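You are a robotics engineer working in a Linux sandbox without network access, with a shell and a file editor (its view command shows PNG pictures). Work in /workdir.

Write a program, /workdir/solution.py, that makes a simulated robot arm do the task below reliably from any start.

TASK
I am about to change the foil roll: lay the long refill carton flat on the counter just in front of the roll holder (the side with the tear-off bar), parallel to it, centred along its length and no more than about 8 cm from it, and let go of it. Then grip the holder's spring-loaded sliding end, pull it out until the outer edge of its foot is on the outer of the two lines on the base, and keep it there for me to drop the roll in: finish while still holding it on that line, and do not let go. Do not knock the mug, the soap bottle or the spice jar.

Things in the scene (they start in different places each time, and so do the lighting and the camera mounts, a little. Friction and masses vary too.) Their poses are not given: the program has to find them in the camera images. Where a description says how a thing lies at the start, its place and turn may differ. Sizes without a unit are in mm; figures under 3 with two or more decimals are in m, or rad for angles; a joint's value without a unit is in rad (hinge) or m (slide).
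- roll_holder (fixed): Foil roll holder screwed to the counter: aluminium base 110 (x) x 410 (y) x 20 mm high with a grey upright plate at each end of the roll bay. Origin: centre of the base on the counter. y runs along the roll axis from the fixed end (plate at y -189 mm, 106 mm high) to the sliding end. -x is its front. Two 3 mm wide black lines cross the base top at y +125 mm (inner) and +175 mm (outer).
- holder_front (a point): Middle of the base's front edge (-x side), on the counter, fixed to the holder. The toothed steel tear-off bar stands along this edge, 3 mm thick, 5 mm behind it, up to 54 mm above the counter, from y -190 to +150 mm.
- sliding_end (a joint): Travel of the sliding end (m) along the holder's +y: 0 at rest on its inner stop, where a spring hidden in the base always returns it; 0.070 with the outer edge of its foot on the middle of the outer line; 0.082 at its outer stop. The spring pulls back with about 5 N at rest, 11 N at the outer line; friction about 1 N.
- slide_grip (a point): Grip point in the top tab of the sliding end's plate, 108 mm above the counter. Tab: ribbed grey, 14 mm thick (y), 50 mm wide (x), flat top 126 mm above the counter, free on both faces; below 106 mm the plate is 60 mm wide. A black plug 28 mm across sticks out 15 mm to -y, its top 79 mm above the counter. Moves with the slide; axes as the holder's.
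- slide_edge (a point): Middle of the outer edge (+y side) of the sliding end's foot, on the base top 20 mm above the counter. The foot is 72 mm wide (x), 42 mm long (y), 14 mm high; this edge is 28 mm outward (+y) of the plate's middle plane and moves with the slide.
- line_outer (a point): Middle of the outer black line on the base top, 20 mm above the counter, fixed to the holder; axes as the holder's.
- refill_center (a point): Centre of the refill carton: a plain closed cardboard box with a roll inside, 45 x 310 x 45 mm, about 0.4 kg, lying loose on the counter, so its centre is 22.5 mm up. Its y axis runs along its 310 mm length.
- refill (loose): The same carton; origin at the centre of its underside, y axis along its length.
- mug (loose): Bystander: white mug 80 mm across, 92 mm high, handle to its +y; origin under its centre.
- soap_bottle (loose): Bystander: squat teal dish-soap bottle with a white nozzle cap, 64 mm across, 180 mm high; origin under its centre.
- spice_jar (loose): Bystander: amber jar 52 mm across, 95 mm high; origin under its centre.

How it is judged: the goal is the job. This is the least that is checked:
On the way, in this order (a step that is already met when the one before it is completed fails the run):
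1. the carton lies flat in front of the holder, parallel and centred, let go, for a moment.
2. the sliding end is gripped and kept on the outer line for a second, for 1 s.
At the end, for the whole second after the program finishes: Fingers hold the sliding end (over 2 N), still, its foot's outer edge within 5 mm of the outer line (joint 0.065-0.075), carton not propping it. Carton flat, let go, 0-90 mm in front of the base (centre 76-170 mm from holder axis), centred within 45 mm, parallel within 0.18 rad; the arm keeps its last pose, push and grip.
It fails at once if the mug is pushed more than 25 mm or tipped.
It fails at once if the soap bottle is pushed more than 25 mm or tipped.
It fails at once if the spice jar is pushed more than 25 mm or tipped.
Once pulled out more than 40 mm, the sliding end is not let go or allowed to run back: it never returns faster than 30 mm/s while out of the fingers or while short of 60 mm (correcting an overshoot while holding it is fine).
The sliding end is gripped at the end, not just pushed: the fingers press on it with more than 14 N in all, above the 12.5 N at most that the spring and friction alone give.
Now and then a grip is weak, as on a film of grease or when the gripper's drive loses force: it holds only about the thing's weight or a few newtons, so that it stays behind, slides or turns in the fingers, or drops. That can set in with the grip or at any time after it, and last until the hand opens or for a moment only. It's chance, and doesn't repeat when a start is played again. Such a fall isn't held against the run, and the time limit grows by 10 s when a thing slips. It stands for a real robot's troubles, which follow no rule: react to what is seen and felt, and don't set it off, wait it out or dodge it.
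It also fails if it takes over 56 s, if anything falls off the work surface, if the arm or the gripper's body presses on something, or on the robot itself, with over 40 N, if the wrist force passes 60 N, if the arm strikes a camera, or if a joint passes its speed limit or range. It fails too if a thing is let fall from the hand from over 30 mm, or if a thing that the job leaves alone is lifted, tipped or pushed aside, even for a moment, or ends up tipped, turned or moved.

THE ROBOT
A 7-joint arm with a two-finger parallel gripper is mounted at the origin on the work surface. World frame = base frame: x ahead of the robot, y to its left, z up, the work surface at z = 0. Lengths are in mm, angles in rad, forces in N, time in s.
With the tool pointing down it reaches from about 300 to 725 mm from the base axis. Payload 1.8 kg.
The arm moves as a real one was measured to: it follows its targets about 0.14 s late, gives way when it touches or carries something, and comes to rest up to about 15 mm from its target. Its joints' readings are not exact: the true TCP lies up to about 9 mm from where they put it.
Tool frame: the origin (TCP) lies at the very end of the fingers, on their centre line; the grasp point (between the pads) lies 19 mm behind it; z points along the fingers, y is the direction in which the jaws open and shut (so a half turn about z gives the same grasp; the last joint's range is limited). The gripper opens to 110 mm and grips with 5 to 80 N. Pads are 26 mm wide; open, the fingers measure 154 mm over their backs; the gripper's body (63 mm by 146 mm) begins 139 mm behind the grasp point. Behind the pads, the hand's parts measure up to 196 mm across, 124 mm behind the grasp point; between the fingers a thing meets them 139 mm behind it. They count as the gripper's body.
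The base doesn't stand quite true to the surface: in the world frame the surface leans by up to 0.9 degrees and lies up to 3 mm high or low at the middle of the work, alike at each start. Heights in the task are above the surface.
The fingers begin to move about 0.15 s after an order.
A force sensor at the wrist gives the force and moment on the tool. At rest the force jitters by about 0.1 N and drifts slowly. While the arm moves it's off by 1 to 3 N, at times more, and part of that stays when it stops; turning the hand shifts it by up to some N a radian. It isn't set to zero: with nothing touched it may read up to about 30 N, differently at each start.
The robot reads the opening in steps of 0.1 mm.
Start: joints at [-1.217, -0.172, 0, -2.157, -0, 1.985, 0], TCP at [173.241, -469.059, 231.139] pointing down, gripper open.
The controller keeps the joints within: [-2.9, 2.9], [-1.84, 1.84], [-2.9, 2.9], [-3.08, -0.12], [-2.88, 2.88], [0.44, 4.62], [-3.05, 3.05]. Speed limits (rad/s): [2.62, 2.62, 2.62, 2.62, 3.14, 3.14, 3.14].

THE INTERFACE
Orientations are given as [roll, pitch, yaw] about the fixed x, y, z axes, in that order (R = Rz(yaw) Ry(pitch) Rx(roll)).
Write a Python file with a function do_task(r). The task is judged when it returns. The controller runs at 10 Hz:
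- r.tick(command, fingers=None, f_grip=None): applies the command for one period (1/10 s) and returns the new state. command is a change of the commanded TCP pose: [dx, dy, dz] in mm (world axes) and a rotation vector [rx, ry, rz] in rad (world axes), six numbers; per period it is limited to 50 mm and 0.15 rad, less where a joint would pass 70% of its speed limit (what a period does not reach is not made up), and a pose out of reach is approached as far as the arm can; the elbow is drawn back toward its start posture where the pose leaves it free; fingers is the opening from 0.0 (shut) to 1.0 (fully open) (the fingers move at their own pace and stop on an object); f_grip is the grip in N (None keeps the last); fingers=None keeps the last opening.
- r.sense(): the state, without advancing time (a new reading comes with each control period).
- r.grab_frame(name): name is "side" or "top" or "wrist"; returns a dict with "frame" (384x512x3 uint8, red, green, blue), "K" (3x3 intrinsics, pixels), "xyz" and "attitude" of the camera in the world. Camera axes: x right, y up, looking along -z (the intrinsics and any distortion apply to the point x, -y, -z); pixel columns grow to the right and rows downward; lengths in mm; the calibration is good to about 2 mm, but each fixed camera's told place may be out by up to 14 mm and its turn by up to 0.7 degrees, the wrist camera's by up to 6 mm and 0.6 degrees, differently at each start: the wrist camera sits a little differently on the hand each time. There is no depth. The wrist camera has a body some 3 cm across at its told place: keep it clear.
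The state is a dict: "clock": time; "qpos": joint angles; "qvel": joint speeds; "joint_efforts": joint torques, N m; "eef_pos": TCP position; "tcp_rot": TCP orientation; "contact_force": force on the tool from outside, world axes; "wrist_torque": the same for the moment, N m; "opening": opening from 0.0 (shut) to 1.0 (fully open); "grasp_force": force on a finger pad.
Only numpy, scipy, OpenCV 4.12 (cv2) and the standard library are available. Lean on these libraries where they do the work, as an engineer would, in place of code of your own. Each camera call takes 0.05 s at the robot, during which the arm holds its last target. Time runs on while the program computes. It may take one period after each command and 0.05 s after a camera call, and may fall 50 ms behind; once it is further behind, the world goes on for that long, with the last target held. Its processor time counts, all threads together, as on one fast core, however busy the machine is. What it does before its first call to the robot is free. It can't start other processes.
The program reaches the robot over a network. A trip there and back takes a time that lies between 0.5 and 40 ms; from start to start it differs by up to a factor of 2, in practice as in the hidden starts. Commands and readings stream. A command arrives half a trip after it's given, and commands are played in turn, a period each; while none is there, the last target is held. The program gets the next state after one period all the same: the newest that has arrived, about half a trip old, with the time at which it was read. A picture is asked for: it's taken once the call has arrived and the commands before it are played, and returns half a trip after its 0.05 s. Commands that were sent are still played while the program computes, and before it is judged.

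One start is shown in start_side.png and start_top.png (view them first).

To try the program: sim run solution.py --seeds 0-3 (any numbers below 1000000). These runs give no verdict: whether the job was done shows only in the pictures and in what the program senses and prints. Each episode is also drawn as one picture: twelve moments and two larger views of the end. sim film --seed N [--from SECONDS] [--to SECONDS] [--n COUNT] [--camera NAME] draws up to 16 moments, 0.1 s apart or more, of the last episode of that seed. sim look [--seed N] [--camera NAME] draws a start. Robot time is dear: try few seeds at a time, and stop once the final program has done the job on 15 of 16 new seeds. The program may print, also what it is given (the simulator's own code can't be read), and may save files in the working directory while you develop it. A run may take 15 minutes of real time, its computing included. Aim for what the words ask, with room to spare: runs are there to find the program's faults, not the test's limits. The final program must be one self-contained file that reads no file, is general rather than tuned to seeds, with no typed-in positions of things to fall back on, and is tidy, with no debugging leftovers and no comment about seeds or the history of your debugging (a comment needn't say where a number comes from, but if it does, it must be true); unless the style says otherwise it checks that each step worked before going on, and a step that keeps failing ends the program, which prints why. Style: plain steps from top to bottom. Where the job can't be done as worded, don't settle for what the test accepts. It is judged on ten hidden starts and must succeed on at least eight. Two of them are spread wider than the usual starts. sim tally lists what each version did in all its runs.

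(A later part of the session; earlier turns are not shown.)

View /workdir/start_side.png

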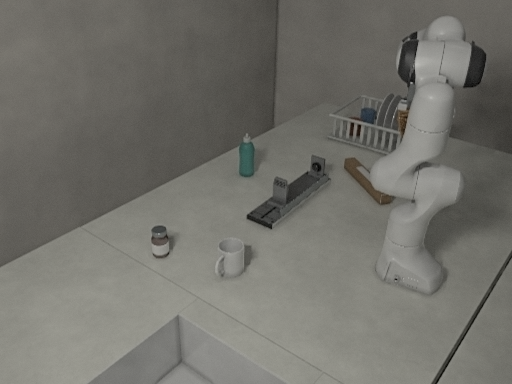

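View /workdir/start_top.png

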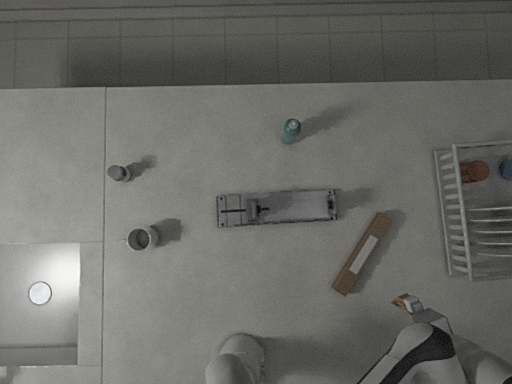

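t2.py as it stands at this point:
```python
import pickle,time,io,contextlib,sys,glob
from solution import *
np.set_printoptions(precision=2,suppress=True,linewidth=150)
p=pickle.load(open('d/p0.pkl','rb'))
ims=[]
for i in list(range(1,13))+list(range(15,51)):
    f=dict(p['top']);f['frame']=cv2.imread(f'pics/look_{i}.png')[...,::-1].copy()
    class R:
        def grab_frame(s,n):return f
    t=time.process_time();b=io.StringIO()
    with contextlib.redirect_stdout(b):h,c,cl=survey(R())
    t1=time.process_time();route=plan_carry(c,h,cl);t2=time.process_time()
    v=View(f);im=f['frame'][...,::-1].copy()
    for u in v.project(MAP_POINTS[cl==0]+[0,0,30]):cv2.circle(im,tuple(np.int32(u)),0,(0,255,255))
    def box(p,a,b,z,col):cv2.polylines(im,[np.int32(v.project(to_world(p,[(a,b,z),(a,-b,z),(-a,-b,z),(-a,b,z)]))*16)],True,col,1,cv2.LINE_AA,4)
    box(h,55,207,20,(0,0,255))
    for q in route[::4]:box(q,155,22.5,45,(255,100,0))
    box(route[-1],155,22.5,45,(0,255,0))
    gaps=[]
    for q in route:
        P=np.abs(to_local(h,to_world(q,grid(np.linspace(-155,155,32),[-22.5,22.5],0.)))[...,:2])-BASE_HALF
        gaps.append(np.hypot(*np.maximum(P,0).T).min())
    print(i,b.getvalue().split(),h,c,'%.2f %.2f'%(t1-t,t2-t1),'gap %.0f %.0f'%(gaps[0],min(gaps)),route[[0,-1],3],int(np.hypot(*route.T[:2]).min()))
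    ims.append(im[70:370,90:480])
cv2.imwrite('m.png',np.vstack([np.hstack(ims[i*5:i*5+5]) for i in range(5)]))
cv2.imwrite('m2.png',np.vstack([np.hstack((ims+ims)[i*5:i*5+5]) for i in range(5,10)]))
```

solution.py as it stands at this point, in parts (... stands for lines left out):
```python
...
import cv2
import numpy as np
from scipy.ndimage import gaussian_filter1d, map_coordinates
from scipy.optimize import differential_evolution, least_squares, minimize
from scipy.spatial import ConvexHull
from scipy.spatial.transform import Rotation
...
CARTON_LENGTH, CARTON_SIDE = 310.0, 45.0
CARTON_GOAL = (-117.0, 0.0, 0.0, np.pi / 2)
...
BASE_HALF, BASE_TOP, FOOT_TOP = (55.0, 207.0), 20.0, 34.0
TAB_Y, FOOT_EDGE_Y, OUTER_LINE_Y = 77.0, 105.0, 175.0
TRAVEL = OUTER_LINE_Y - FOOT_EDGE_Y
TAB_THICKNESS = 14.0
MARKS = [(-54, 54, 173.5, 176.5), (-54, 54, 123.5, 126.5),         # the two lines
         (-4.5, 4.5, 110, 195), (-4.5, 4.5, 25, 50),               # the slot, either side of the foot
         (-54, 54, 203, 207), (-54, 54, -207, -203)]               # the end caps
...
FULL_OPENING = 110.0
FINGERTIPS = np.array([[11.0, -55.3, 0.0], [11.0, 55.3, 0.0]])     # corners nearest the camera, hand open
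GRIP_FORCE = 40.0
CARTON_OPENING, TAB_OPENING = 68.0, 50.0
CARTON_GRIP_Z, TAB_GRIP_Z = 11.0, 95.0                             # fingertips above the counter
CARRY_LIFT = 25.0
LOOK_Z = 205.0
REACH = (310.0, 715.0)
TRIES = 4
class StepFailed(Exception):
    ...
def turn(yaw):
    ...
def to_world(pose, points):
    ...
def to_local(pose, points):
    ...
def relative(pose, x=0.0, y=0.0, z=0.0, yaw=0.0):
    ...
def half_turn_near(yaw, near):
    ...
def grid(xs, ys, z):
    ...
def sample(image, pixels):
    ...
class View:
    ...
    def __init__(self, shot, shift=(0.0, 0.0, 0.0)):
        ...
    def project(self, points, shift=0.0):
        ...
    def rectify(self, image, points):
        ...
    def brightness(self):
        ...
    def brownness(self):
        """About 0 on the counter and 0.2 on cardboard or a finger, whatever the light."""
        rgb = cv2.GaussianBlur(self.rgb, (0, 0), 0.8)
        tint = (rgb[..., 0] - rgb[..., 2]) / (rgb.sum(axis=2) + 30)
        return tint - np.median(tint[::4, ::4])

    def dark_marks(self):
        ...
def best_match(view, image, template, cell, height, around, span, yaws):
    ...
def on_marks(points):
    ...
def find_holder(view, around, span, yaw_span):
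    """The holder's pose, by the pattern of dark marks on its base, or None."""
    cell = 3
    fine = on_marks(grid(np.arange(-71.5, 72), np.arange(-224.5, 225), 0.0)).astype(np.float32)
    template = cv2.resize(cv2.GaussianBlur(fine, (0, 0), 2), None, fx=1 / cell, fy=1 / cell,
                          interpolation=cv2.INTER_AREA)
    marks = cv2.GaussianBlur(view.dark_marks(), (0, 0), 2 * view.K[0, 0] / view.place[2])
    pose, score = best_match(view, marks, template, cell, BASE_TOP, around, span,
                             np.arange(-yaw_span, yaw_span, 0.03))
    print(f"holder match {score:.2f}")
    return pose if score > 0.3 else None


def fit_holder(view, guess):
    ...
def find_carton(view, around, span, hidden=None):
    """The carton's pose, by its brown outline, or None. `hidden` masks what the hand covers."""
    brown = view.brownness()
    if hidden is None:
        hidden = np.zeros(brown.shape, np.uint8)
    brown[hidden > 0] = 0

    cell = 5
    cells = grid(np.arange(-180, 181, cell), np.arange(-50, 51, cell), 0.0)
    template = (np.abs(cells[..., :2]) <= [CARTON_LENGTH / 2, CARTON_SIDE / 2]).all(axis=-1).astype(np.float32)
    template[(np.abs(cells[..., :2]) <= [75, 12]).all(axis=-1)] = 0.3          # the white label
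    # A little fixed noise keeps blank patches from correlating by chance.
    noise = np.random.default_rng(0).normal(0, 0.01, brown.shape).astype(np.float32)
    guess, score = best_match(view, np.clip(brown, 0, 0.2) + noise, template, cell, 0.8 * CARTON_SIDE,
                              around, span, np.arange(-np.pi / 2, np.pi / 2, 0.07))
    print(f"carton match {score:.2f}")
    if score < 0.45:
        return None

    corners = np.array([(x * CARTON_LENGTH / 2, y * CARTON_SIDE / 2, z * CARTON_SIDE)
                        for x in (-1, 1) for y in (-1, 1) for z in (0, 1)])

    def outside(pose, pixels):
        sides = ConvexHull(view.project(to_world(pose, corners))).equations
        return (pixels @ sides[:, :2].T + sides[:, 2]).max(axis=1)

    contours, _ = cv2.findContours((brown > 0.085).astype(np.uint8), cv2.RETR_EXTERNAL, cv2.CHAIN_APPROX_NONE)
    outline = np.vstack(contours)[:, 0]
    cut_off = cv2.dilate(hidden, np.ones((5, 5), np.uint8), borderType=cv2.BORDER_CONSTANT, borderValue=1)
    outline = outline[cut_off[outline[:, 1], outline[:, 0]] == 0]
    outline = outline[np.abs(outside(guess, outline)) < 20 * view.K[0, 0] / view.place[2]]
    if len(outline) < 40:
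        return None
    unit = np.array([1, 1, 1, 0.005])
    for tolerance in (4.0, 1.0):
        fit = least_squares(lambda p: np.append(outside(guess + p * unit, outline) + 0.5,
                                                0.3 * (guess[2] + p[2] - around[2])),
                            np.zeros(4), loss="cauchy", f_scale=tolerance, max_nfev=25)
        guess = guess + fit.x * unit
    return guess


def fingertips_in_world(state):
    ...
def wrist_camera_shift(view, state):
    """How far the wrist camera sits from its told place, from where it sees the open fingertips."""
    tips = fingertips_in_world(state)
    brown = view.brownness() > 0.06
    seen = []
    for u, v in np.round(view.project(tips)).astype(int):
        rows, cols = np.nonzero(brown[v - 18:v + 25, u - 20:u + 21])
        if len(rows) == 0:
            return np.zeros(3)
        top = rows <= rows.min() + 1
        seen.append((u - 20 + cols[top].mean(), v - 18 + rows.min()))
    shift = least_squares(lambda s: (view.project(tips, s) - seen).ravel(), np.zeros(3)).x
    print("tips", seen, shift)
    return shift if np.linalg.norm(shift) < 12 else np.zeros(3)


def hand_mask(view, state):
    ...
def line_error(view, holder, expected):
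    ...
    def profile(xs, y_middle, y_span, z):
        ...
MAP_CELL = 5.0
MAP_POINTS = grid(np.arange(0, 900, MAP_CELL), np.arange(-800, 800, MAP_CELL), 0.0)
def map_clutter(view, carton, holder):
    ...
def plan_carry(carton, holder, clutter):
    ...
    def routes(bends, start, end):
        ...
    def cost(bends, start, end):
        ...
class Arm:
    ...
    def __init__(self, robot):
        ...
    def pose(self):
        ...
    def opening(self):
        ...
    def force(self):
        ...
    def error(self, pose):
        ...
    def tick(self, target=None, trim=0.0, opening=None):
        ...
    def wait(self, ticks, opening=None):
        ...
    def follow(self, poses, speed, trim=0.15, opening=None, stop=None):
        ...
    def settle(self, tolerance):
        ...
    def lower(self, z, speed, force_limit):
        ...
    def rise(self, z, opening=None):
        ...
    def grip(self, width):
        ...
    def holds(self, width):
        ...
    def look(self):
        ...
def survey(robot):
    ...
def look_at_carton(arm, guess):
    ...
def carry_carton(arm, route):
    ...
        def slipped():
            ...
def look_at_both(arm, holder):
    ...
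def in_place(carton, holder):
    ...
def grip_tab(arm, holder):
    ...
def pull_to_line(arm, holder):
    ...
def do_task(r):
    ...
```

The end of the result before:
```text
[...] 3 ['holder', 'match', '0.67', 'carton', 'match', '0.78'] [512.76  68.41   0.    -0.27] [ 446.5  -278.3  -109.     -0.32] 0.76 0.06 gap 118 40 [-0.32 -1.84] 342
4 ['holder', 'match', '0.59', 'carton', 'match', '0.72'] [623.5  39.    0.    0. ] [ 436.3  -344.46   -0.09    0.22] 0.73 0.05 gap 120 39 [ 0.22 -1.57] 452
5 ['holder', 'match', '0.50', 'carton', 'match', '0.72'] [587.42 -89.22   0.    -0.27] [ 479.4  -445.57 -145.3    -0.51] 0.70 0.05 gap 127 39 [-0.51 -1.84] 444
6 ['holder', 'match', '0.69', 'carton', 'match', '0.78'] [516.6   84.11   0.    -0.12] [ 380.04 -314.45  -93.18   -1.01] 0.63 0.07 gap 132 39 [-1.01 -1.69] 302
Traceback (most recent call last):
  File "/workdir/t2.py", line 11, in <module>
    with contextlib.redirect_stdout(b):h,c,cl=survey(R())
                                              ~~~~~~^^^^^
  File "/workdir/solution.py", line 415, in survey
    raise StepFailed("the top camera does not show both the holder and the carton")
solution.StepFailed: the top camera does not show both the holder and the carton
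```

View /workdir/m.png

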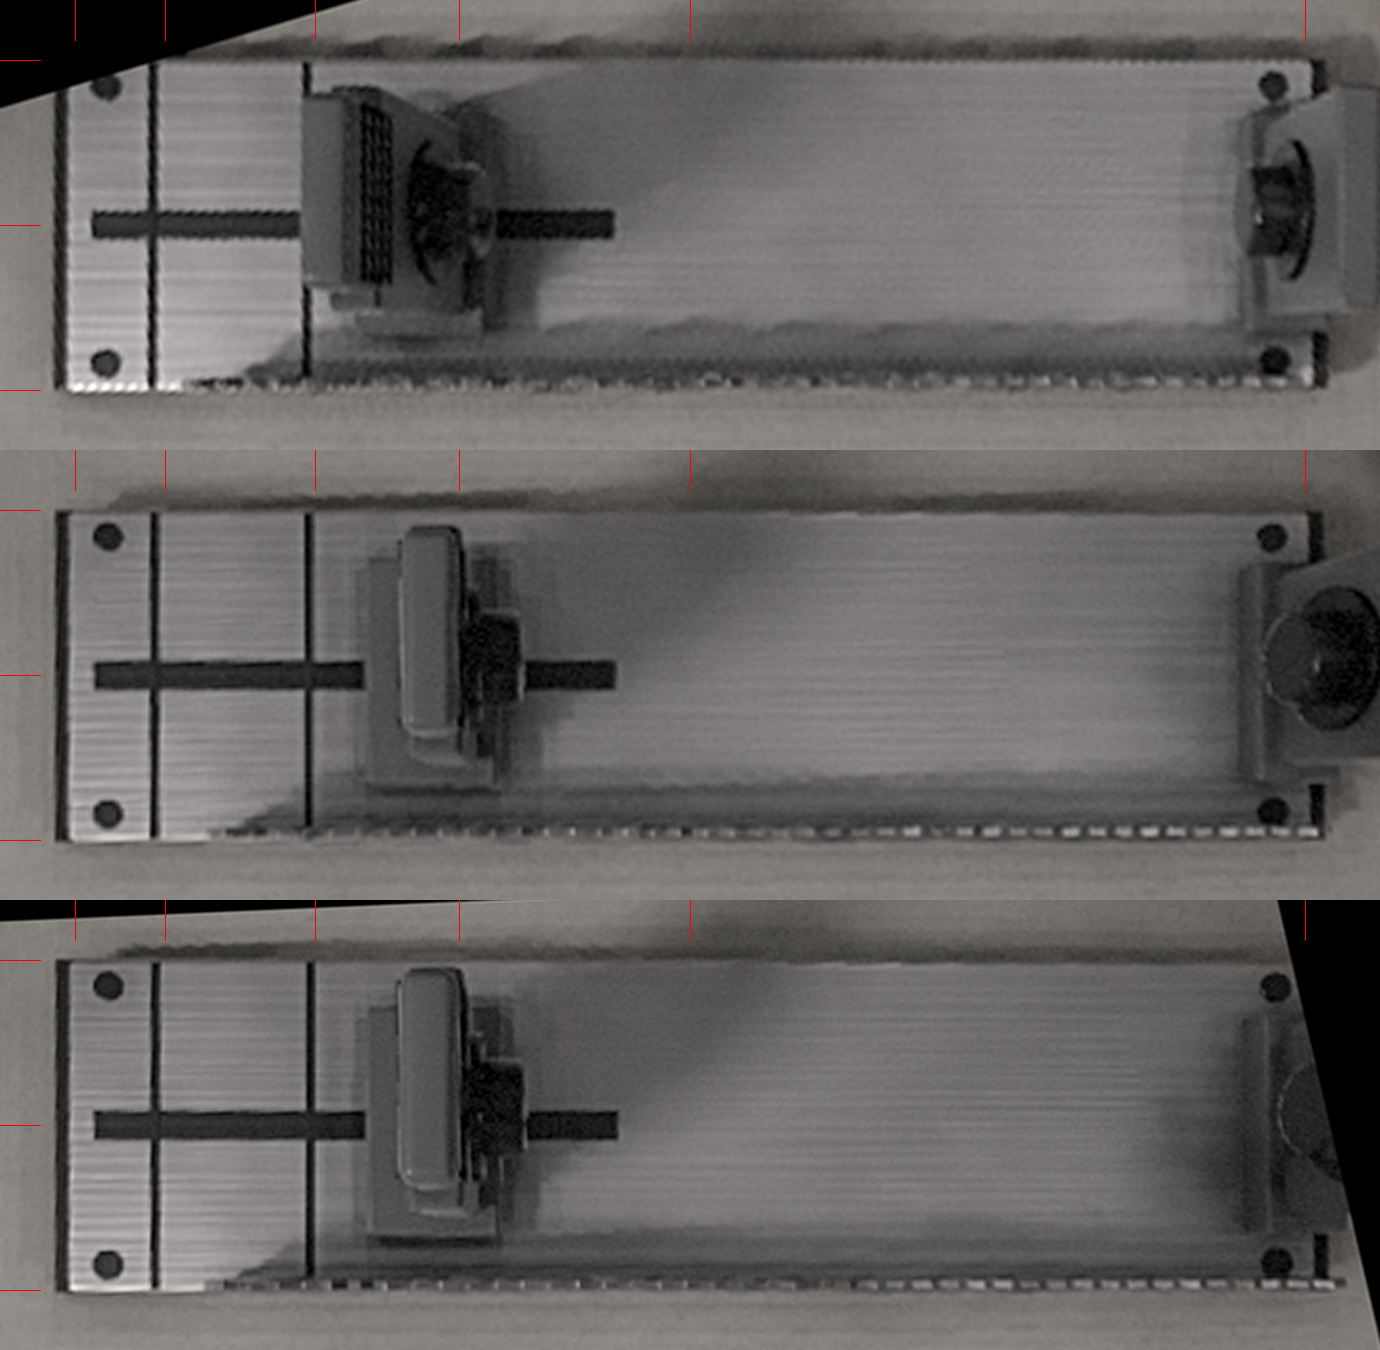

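```bash
cd /workdir; cat > t3.py <<'E'
import pickle
from solution import *
p=pickle.load(open('d/p0.pkl','rb'));ims=[]
for i in (1,2,7,20,35,40):
    f=dict(p['top']);f['frame']=cv2.imread(f'pics/look_{i}.png')[...,::-1].copy();v=View(f)
    m=np.array([512.,0,0,0]);print(i,find_holder(v,m,270,.9),find_carton(v,m,560))
    ims.append(np.hstack([v.dark_marks()*400,v.brownness()*1000,(v.brownness()>.085)*255])[70:340])
cv2.imwrite('m.png',np.vstack(ims).clip(0,255).astype('u1'))
E
python t3.py
```

View /workdir/m.png

```text
holder match 0.65
carton match 0.73
1 [ 5.9857669e+02  7.6847100e+01  0.0000000e+00 -3.0000000e-01] [ 4.91007380e+02 -2.37485812e+02 -6.69662014e+01  2.62904078e-01]
holder match 0.44
carton match 0.79
2 [7.04427026e+02 4.70301991e+01 0.00000000e+00 2.70000000e-01] [ 477.30747308 -481.3992086  -118.25723964    0.96571139]
holder match 0.59
carton match 0.79
7 [ 6.43152393e+02  5.14203250e+01  0.00000000e+00 -9.00000000e-02] None
holder match 0.61
carton match 0.78
20 [ 6.01965718e+02  1.93692970e+01  0.00000000e+00 -1.20000000e-01] None
holder match 0.58
carton match 0.77
35 [ 5.48685071e+02 -2.74081290e+01  0.00000000e+00 -9.00000000e-02] [ 444.66765861 -490.35748621 -103.14844923    0.92267046]
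holder match 0.61
carton match 0.73
40 [5.70701774e+02 6.44910979e+01 0.00000000e+00 1.20000000e-01] [ 334.14688153 -354.4675024   -88.97067289    0.52618197]
```

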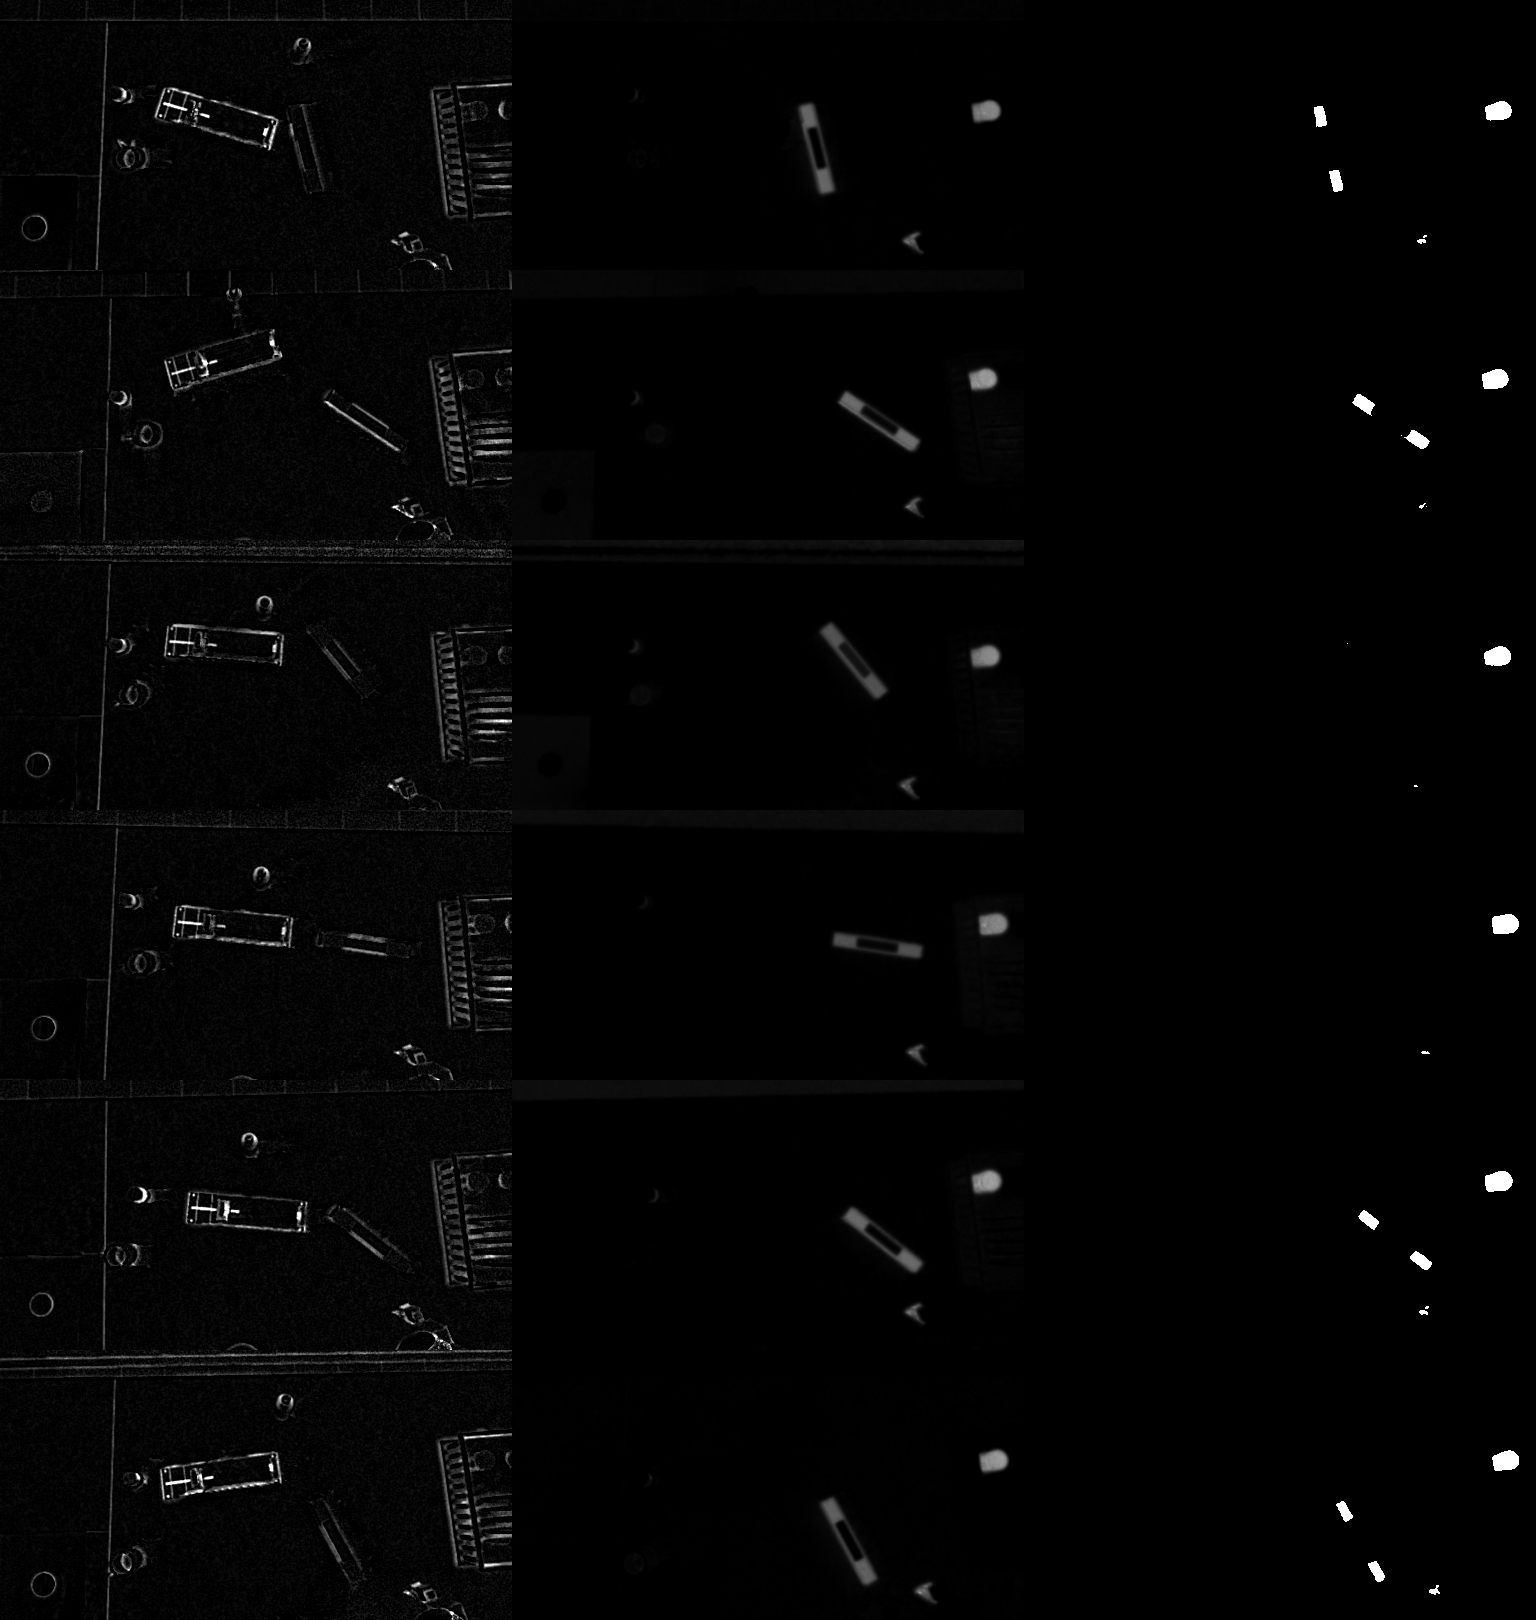

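```bash
cd /workdir; python - <<'E'
s=open('solution.py').read()
s=s.replace("About 0 on the counter and 0.2 on","About 0 on the counter and 0.1 or more on")
s=s.replace('''np.clip(brown, 0, 0.2) + noise''','''np.clip(brown, 0, 0.12) + noise''').replace("normal(0, 0.01,","normal(0, 0.006,")
s=s.replace('''    contours, _ = cv2.findContours((brown > 0.085)''','''    level = np.percentile(view.rectify(brown, to_world(guess, cells + [0, 0, CARTON_SIDE]))[template == 1], 75)
    contours, _ = cv2.findContours((brown > level / 2)''')
s=s.replace('''        fit = least_squares(lambda p: np.append(outside(guess + p * unit, outline) + 0.5,
                                                0.3 * (guess[2] + p[2] - around[2])),
                            np.zeros(4), loss="cauchy", f_scale=tolerance, max_nfev=25)
        guess = guess + fit.x * unit
''','''        fit = least_squares(lambda p: misfit(guess + p * unit), np.zeros(4),
                            loss="cauchy", f_scale=tolerance, max_nfev=25)
        guess = guess + fit.x * unit
''')
s=s.replace('''        return None
    unit = np.array([1, 1, 1, 0.005])
''','''        return None

    def misfit(pose):
        """In pixels, with a weak pull toward the expected height for views that say little about it."""
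        return np.append(outside(pose, outline) + 0.5, np.full(100, 0.05 * (pose[2] - around[2])))

    unit = np.array([1, 1, 1, 0.005])
''')
s=s.replace('''    fine = on_marks(grid(np.arange(-71.5, 72), np.arange(-224.5, 225), 0.0)).astype(np.float32)
''','''    points = grid(np.arange(-71.5, 72), np.arange(-224.5, 225), 0.0)
    long_edges = (np.abs(np.abs(points[..., 0]) - BASE_HALF[0]) < 3) & (np.abs(points[..., 1]) < BASE_HALF[1])
    fine = np.maximum(on_marks(points), 0.35 * long_edges).astype(np.float32)
''')
s=s.replace("brown = view.brownness() > 0.06","brown = view.brownness() > 0.04")
open('solution.py','w').write(s)
E
OMP_NUM_THREADS=1 OPENBLAS_NUM_THREADS=1 python t2.py
```

View /workdir/m.png

View /workdir/m2.png

```text
1 ['holder', 'match', '0.68', 'carton', 'match', '0.73'] [599.08  76.85   0.    -0.3 ] [ 491.34 -227.88   -0.67    0.22] 0.59 0.05 gap 45 37 [ 0.22 -1.87] 406
2 ['holder', 'match', '0.47', 'carton', 'match', '0.80'] [704.93  47.03   0.     0.27] [ 473.78 -449.     -1.      0.96] 0.59 0.02 gap 210 39 [-2.18 -1.3 ] 474
3 ['holder', 'match', '0.61', 'carton', 'match', '0.79'] [512.76  68.41   0.    -0.27] [ 455.12 -255.66   -1.63   -0.32] 0.57 0.07 gap 94 40 [-0.32 -1.84] 335
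4 ['holder', 'match', '0.59', 'carton', 'match', '0.73'] [628.37  39.49   0.     0.03] [ 453.39 -343.64   -1.99    0.08] 0.63 0.05 gap 140 39 [ 0.08 -1.54] 465
5 ['holder', 'match', '0.48', 'carton', 'match', '0.73'] [587.42 -89.22   0.    -0.27] [ 481.91 -405.12   -2.14   -0.43] 0.59 0.07 gap 96 39 [-0.43 -1.84] 454
6 ['holder', 'match', '0.66', 'carton', 'match', '0.79'] [513.19  84.85   0.    -0.15] [ 385.64 -295.11   -1.69   -0.97] 0.67 0.07 gap 117 40 [-0.97 -1.72] 306
7 ['holder', 'match', '0.63', 'carton', 'match', '0.80'] [643.65  51.42   0.    -0.09] [ 586.68 -358.94   -1.8     0.66] 0.67 0.05 gap 88 40 [ 0.66 -1.66] 502
8 ['holder', 'match', '0.60', 'carton', 'match', '0.80'] [648.29  75.92   0.    -0.18] [ 452.22 -273.89   -1.11    1.16] 0.65 0.06 gap 32 32 [1.16 1.39] 470
9 ['holder', 'match', '0.57', 'carton', 'match', '0.76'] [619.84  52.63   0.     0.15] [ 441.61 -405.34   -1.41   -0.84] 0.64 0.03 gap 256 39 [-0.84 -1.42] 488
10 ['holder', 'match', '0.48', 'carton', 'match', '0.73'] [692.8   81.6    0.     0.18] [ 619.5  -259.07   -0.77    0.45] 0.65 0.05 gap 52 39 [ 0.45 -1.39] 564
11 ['holder', 'match', '0.59', 'carton', 'match', '0.77'] [622.33   7.1    0.    -0.24] [ 461.89 -440.5    -1.16    0.77] 0.61 0.05 gap 123 39 [0.77 1.33] 458
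12 ['holder', 'match', '0.40', 'carton', 'match', '0.80'] [ 651.52 -116.29    0.     -0.27] [ 469.69 -426.43   -1.53   -1.48] 0.65 0.04 gap 62 39 [-1.48 -1.84] 524
15 ['holder', 'match', '0.60', 'carton', 'match', '0.80'] [621.11 121.02   0.    -0.21] [ 566.12 -358.82   -0.99   -0.86] 0.68 0.07 gap 162 39 [-0.86 -1.78] 362
16 ['holder', 'match', '0.70', 'carton', 'match', '0.80'] [567.58  43.25   0.    -0.15] [ 511.48 -235.59   -2.18    0.17] 0.69 0.05 gap 29 29 [ 0.17 -1.72] 406
17 ['holder', 'match', '0.54', 'carton', 'match', '0.74'] [ 560.28 -128.52    0.      0.18] [ 395.14 -445.77   -1.02   -0.89] 0.66 0.04 gap 158 39 [-0.89 -1.39] 438
18 ['holder', 'match', '0.66', 'carton', 'match', '0.80'] [645.43 -47.4    0.    -0.3 ] [ 565.39 -365.46   -1.05   -0.8 ] 0.64 0.07 gap 48 36 [-0.8  -1.87] 440
19 ['holder', 'match', '0.56', 'carton', 'match', '0.79'] [567.63  10.09   0.    -0.09] [ 403.71 -480.34   -1.61   -1.31] 0.61 0.04 gap 172 39 [-1.31 -1.66] 380
20 ['holder', 'match', '0.65', 'carton', 'match', '0.80'] [604.83  21.79   0.    -0.09] [ 533.17 -433.35   -1.05    1.41] 0.64 0.04 gap 97 39 [-1.73 -1.66] 476
21 ['holder', 'match', '0.51', 'carton', 'match', '0.73'] [639.35  14.15   0.    -0.3 ] [ 459.19 -418.82   -2.21    0.25] 0.64 0.05 gap 161 39 [ 0.25 -1.87] 407
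22 ['holder', 'match', '0.62', 'carton', 'match', '0.75'] [595.24 -38.46   0.    -0.27] [ 522.33 -345.36   -2.13   -0.1 ] 0.65 0.07 gap 77 39 [-0.1  -1.84] 390
23 ['holder', 'match', '0.57', 'carton', 'match', '0.71'] [623.5  48.    0.    0. ] [ 542.01 -373.8    -1.85    0.2 ] 0.59 0.04 gap 162 39 [ 0.2  -1.57] 479
24 ['holder', 'match', '0.67', 'carton', 'match', '0.78'] [537.58  77.25   0.    -0.24] [ 486.8  -269.22   -1.54    0.58] 0.63 0.06 gap 58 39 [ 0.58 -1.81] 364
25 ['holder', 'match', '0.52', 'carton', 'match', '0.76'] [675.73  -6.35   0.     0.09] [ 464.25 -284.62   -1.17    0.51] 0.62 0.04 gap 31 31 [0.51 1.66] 487
26 ['holder', 'match', '0.53', 'carton', 'match', '0.74'] [652.88 -32.63   0.    -0.27] [ 591.68 -410.09   -1.42    0.62] 0.51 0.05 gap 76 39 [ 0.62 -1.84] 494
27 ['holder', 'match', '0.48', 'carton', 'match', '0.80'] [679.97 -20.03   0.    -0.03] [ 372.98 -348.45   -0.04    1.18] 0.66 0.03 gap 166 39 [-1.96 -1.6 ] 494
28 ['holder', 'match', '0.59', 'carton', 'match', '0.79'] [640.01 -28.7    0.    -0.06] [ 496.98 -379.54   -1.35    0.76] 0.67 0.05 gap 23 23 [ 0.76 -1.63] 437
29 ['holder', 'match', '0.55', 'carton', 'match', '0.80'] [ 627.86 -110.08    0.      0.09] [ 440.39 -324.04   -0.93    1.31] 0.63 0.05 gap 76 39 [-1.83 -1.48] 523
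30 ['holder', 'match', '0.39', 'carton', 'match', '0.79'] [ 715.81 -118.19    0.     -0.12] [ 562.95 -470.23   -1.7    -0.95] 0.69 0.04 gap 127 39 [-0.95 -1.69] 604
31 ['holder', 'match', '0.56', 'carton', 'match', '0.75'] [569.38 133.14   0.    -0.3 ] [ 328.95 -353.87   -1.98    0.11] 0.66 0.07 gap 247 38 [ 0.11 -1.87] 318
32 ['holder', 'match', '0.63', 'carton', 'match', '0.83'] [642.98  29.59   0.    -0.12] [ 516.53 -338.17   -1.75    0.89] 0.65 0.04 gap 30 30 [0.89 1.45] 443
33 ['holder', 'match', '0.58', 'carton', 'match', '0.77'] [537.72 -19.52   0.     0.06] [ 415.84 -265.23   -2.34   -0.55] 0.63 0.07 gap 50 39 [-0.55 -1.51] 311
34 ['holder', 'match', '0.49', 'carton', 'match', '0.76'] [663.96  46.48   0.    -0.03] [ 521.99 -287.43   -1.34    0.51] 0.58 0.06 gap 33 33 [0.51 1.54] 485
35 ['holder', 'match', '0.60', 'carton', 'match', '0.78'] [549.19 -27.41   0.    -0.09] [ 450.71 -452.85   -1.31    0.88] 0.57 0.04 gap 85 39 [-2.26 -1.66] 420
36 ['holder', 'match', '0.59', 'carton', 'match', '0.78'] [567.24  -0.81   0.    -0.18] [ 441.02 -472.73   -0.31   -1.33] 0.62 0.04 gap 132 39 [-1.33 -1.75] 430
37 ['holder', 'match', '0.55', 'carton', 'match', '0.77'] [647.73  50.2    0.     0.06] [ 434.67 -301.2    -0.96    0.33] 0.56 0.04 gap 76 39 [0.33 1.63] 463
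38 ['holder', 'match', '0.61', 'carton', 'match', '0.73'] [692.27 -87.21   0.     0.27] [ 530.14 -496.75   -1.26    0.11] 0.67 0.04 gap 156 39 [ 0.11 -1.3 ] 545
39 ['holder', 'match', '0.64', 'carton', 'match', '0.75'] [497.63 -98.06   0.    -0.09] [ 453.3  -387.32   -2.29   -0.31] 0.64 0.07 gap 53 39 [-0.31 -1.66] 381
40 ['holder', 'match', '0.61', 'carton', 'match', '0.74'] [575.62  64.15   0.     0.15] [ 344.95 -333.52   -0.71    0.47] 0.66 0.04 gap 123 39 [0.47 1.72] 407
41 ['holder', 'match', '0.54', 'carton', 'match', '0.73'] [662.54 -96.18   0.     0.06] [ 456.06 -415.44   -2.73    0.2 ] 0.70 0.05 gap 59 39 [ 0.2  -1.51] 444
42 ['holder', 'match', '0.43', 'carton', 'match', '0.79'] [697.84 -91.85   0.    -0.12] [ 564.6  -287.07   -0.61   -1.39] 0.65 0.05 gap 30 30 [-1.39 -1.69] 574
43 ['holder', 'match', '0.61', 'carton', 'match', '0.77'] [555.31  23.5    0.    -0.24] [ 471.71 -393.6    -1.58   -0.98] 0.64 0.04 gap 100 39 [-0.98 -1.81] 400
44 ['holder', 'match', '0.64', 'carton', 'match', '0.76'] [609.37 -12.87   0.     0.18] [ 498.24 -348.36   -0.98   -0.62] 0.66 0.04 gap 131 39 [-0.62 -1.39] 484
45 ['holder', 'match', '0.61', 'carton', 'match', '0.71'] [698.22 110.33   0.     0.06] [ 517.85 -403.53   -2.38   -0.06] 0.56 0.03 gap 289 39 [-0.06 -1.51] 480
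46 ['holder', 'match', '0.65', 'carton', 'match', '0.82'] [ 626.03 -171.45    0.      0.18] [ 400.6  -455.34   -1.71   -1.52] 0.59 0.03 gap 175 39 [-1.52 -1.39] 542
47 ['holder', 'match', '0.62', 'carton', 'match', '0.79'] [605.1  25.5   0.    0.3] [ 404.95 -248.66   -1.56   -1.3 ] 0.61 0.04 gap 190 39 [-1.3  -1.27] 461
48 ['holder', 'match', '0.53', 'carton', 'match', '0.79'] [676.73 -98.18   0.     0.18] [ 540.44 -406.46   -2.13   -0.71] 0.56 0.05 gap 127 39 [-0.71 -1.39] 574
49 ['holder', 'match', '0.52', 'carton', 'match', '0.70'] [693.14  34.37   0.     0.09] [ 591.23 -424.37   -2.2     0.23] 0.62 0.04 gap 196 39 [ 0.23 -1.48] 541
50 ['holder', 'match', '0.57', 'carton', 'match', '0.71'] [651.27 -54.12   0.    -0.21] [ 453.13 -519.64   -0.95    0.83] 0.56 0.05 gap 144 39 [0.83 1.36] 510
```

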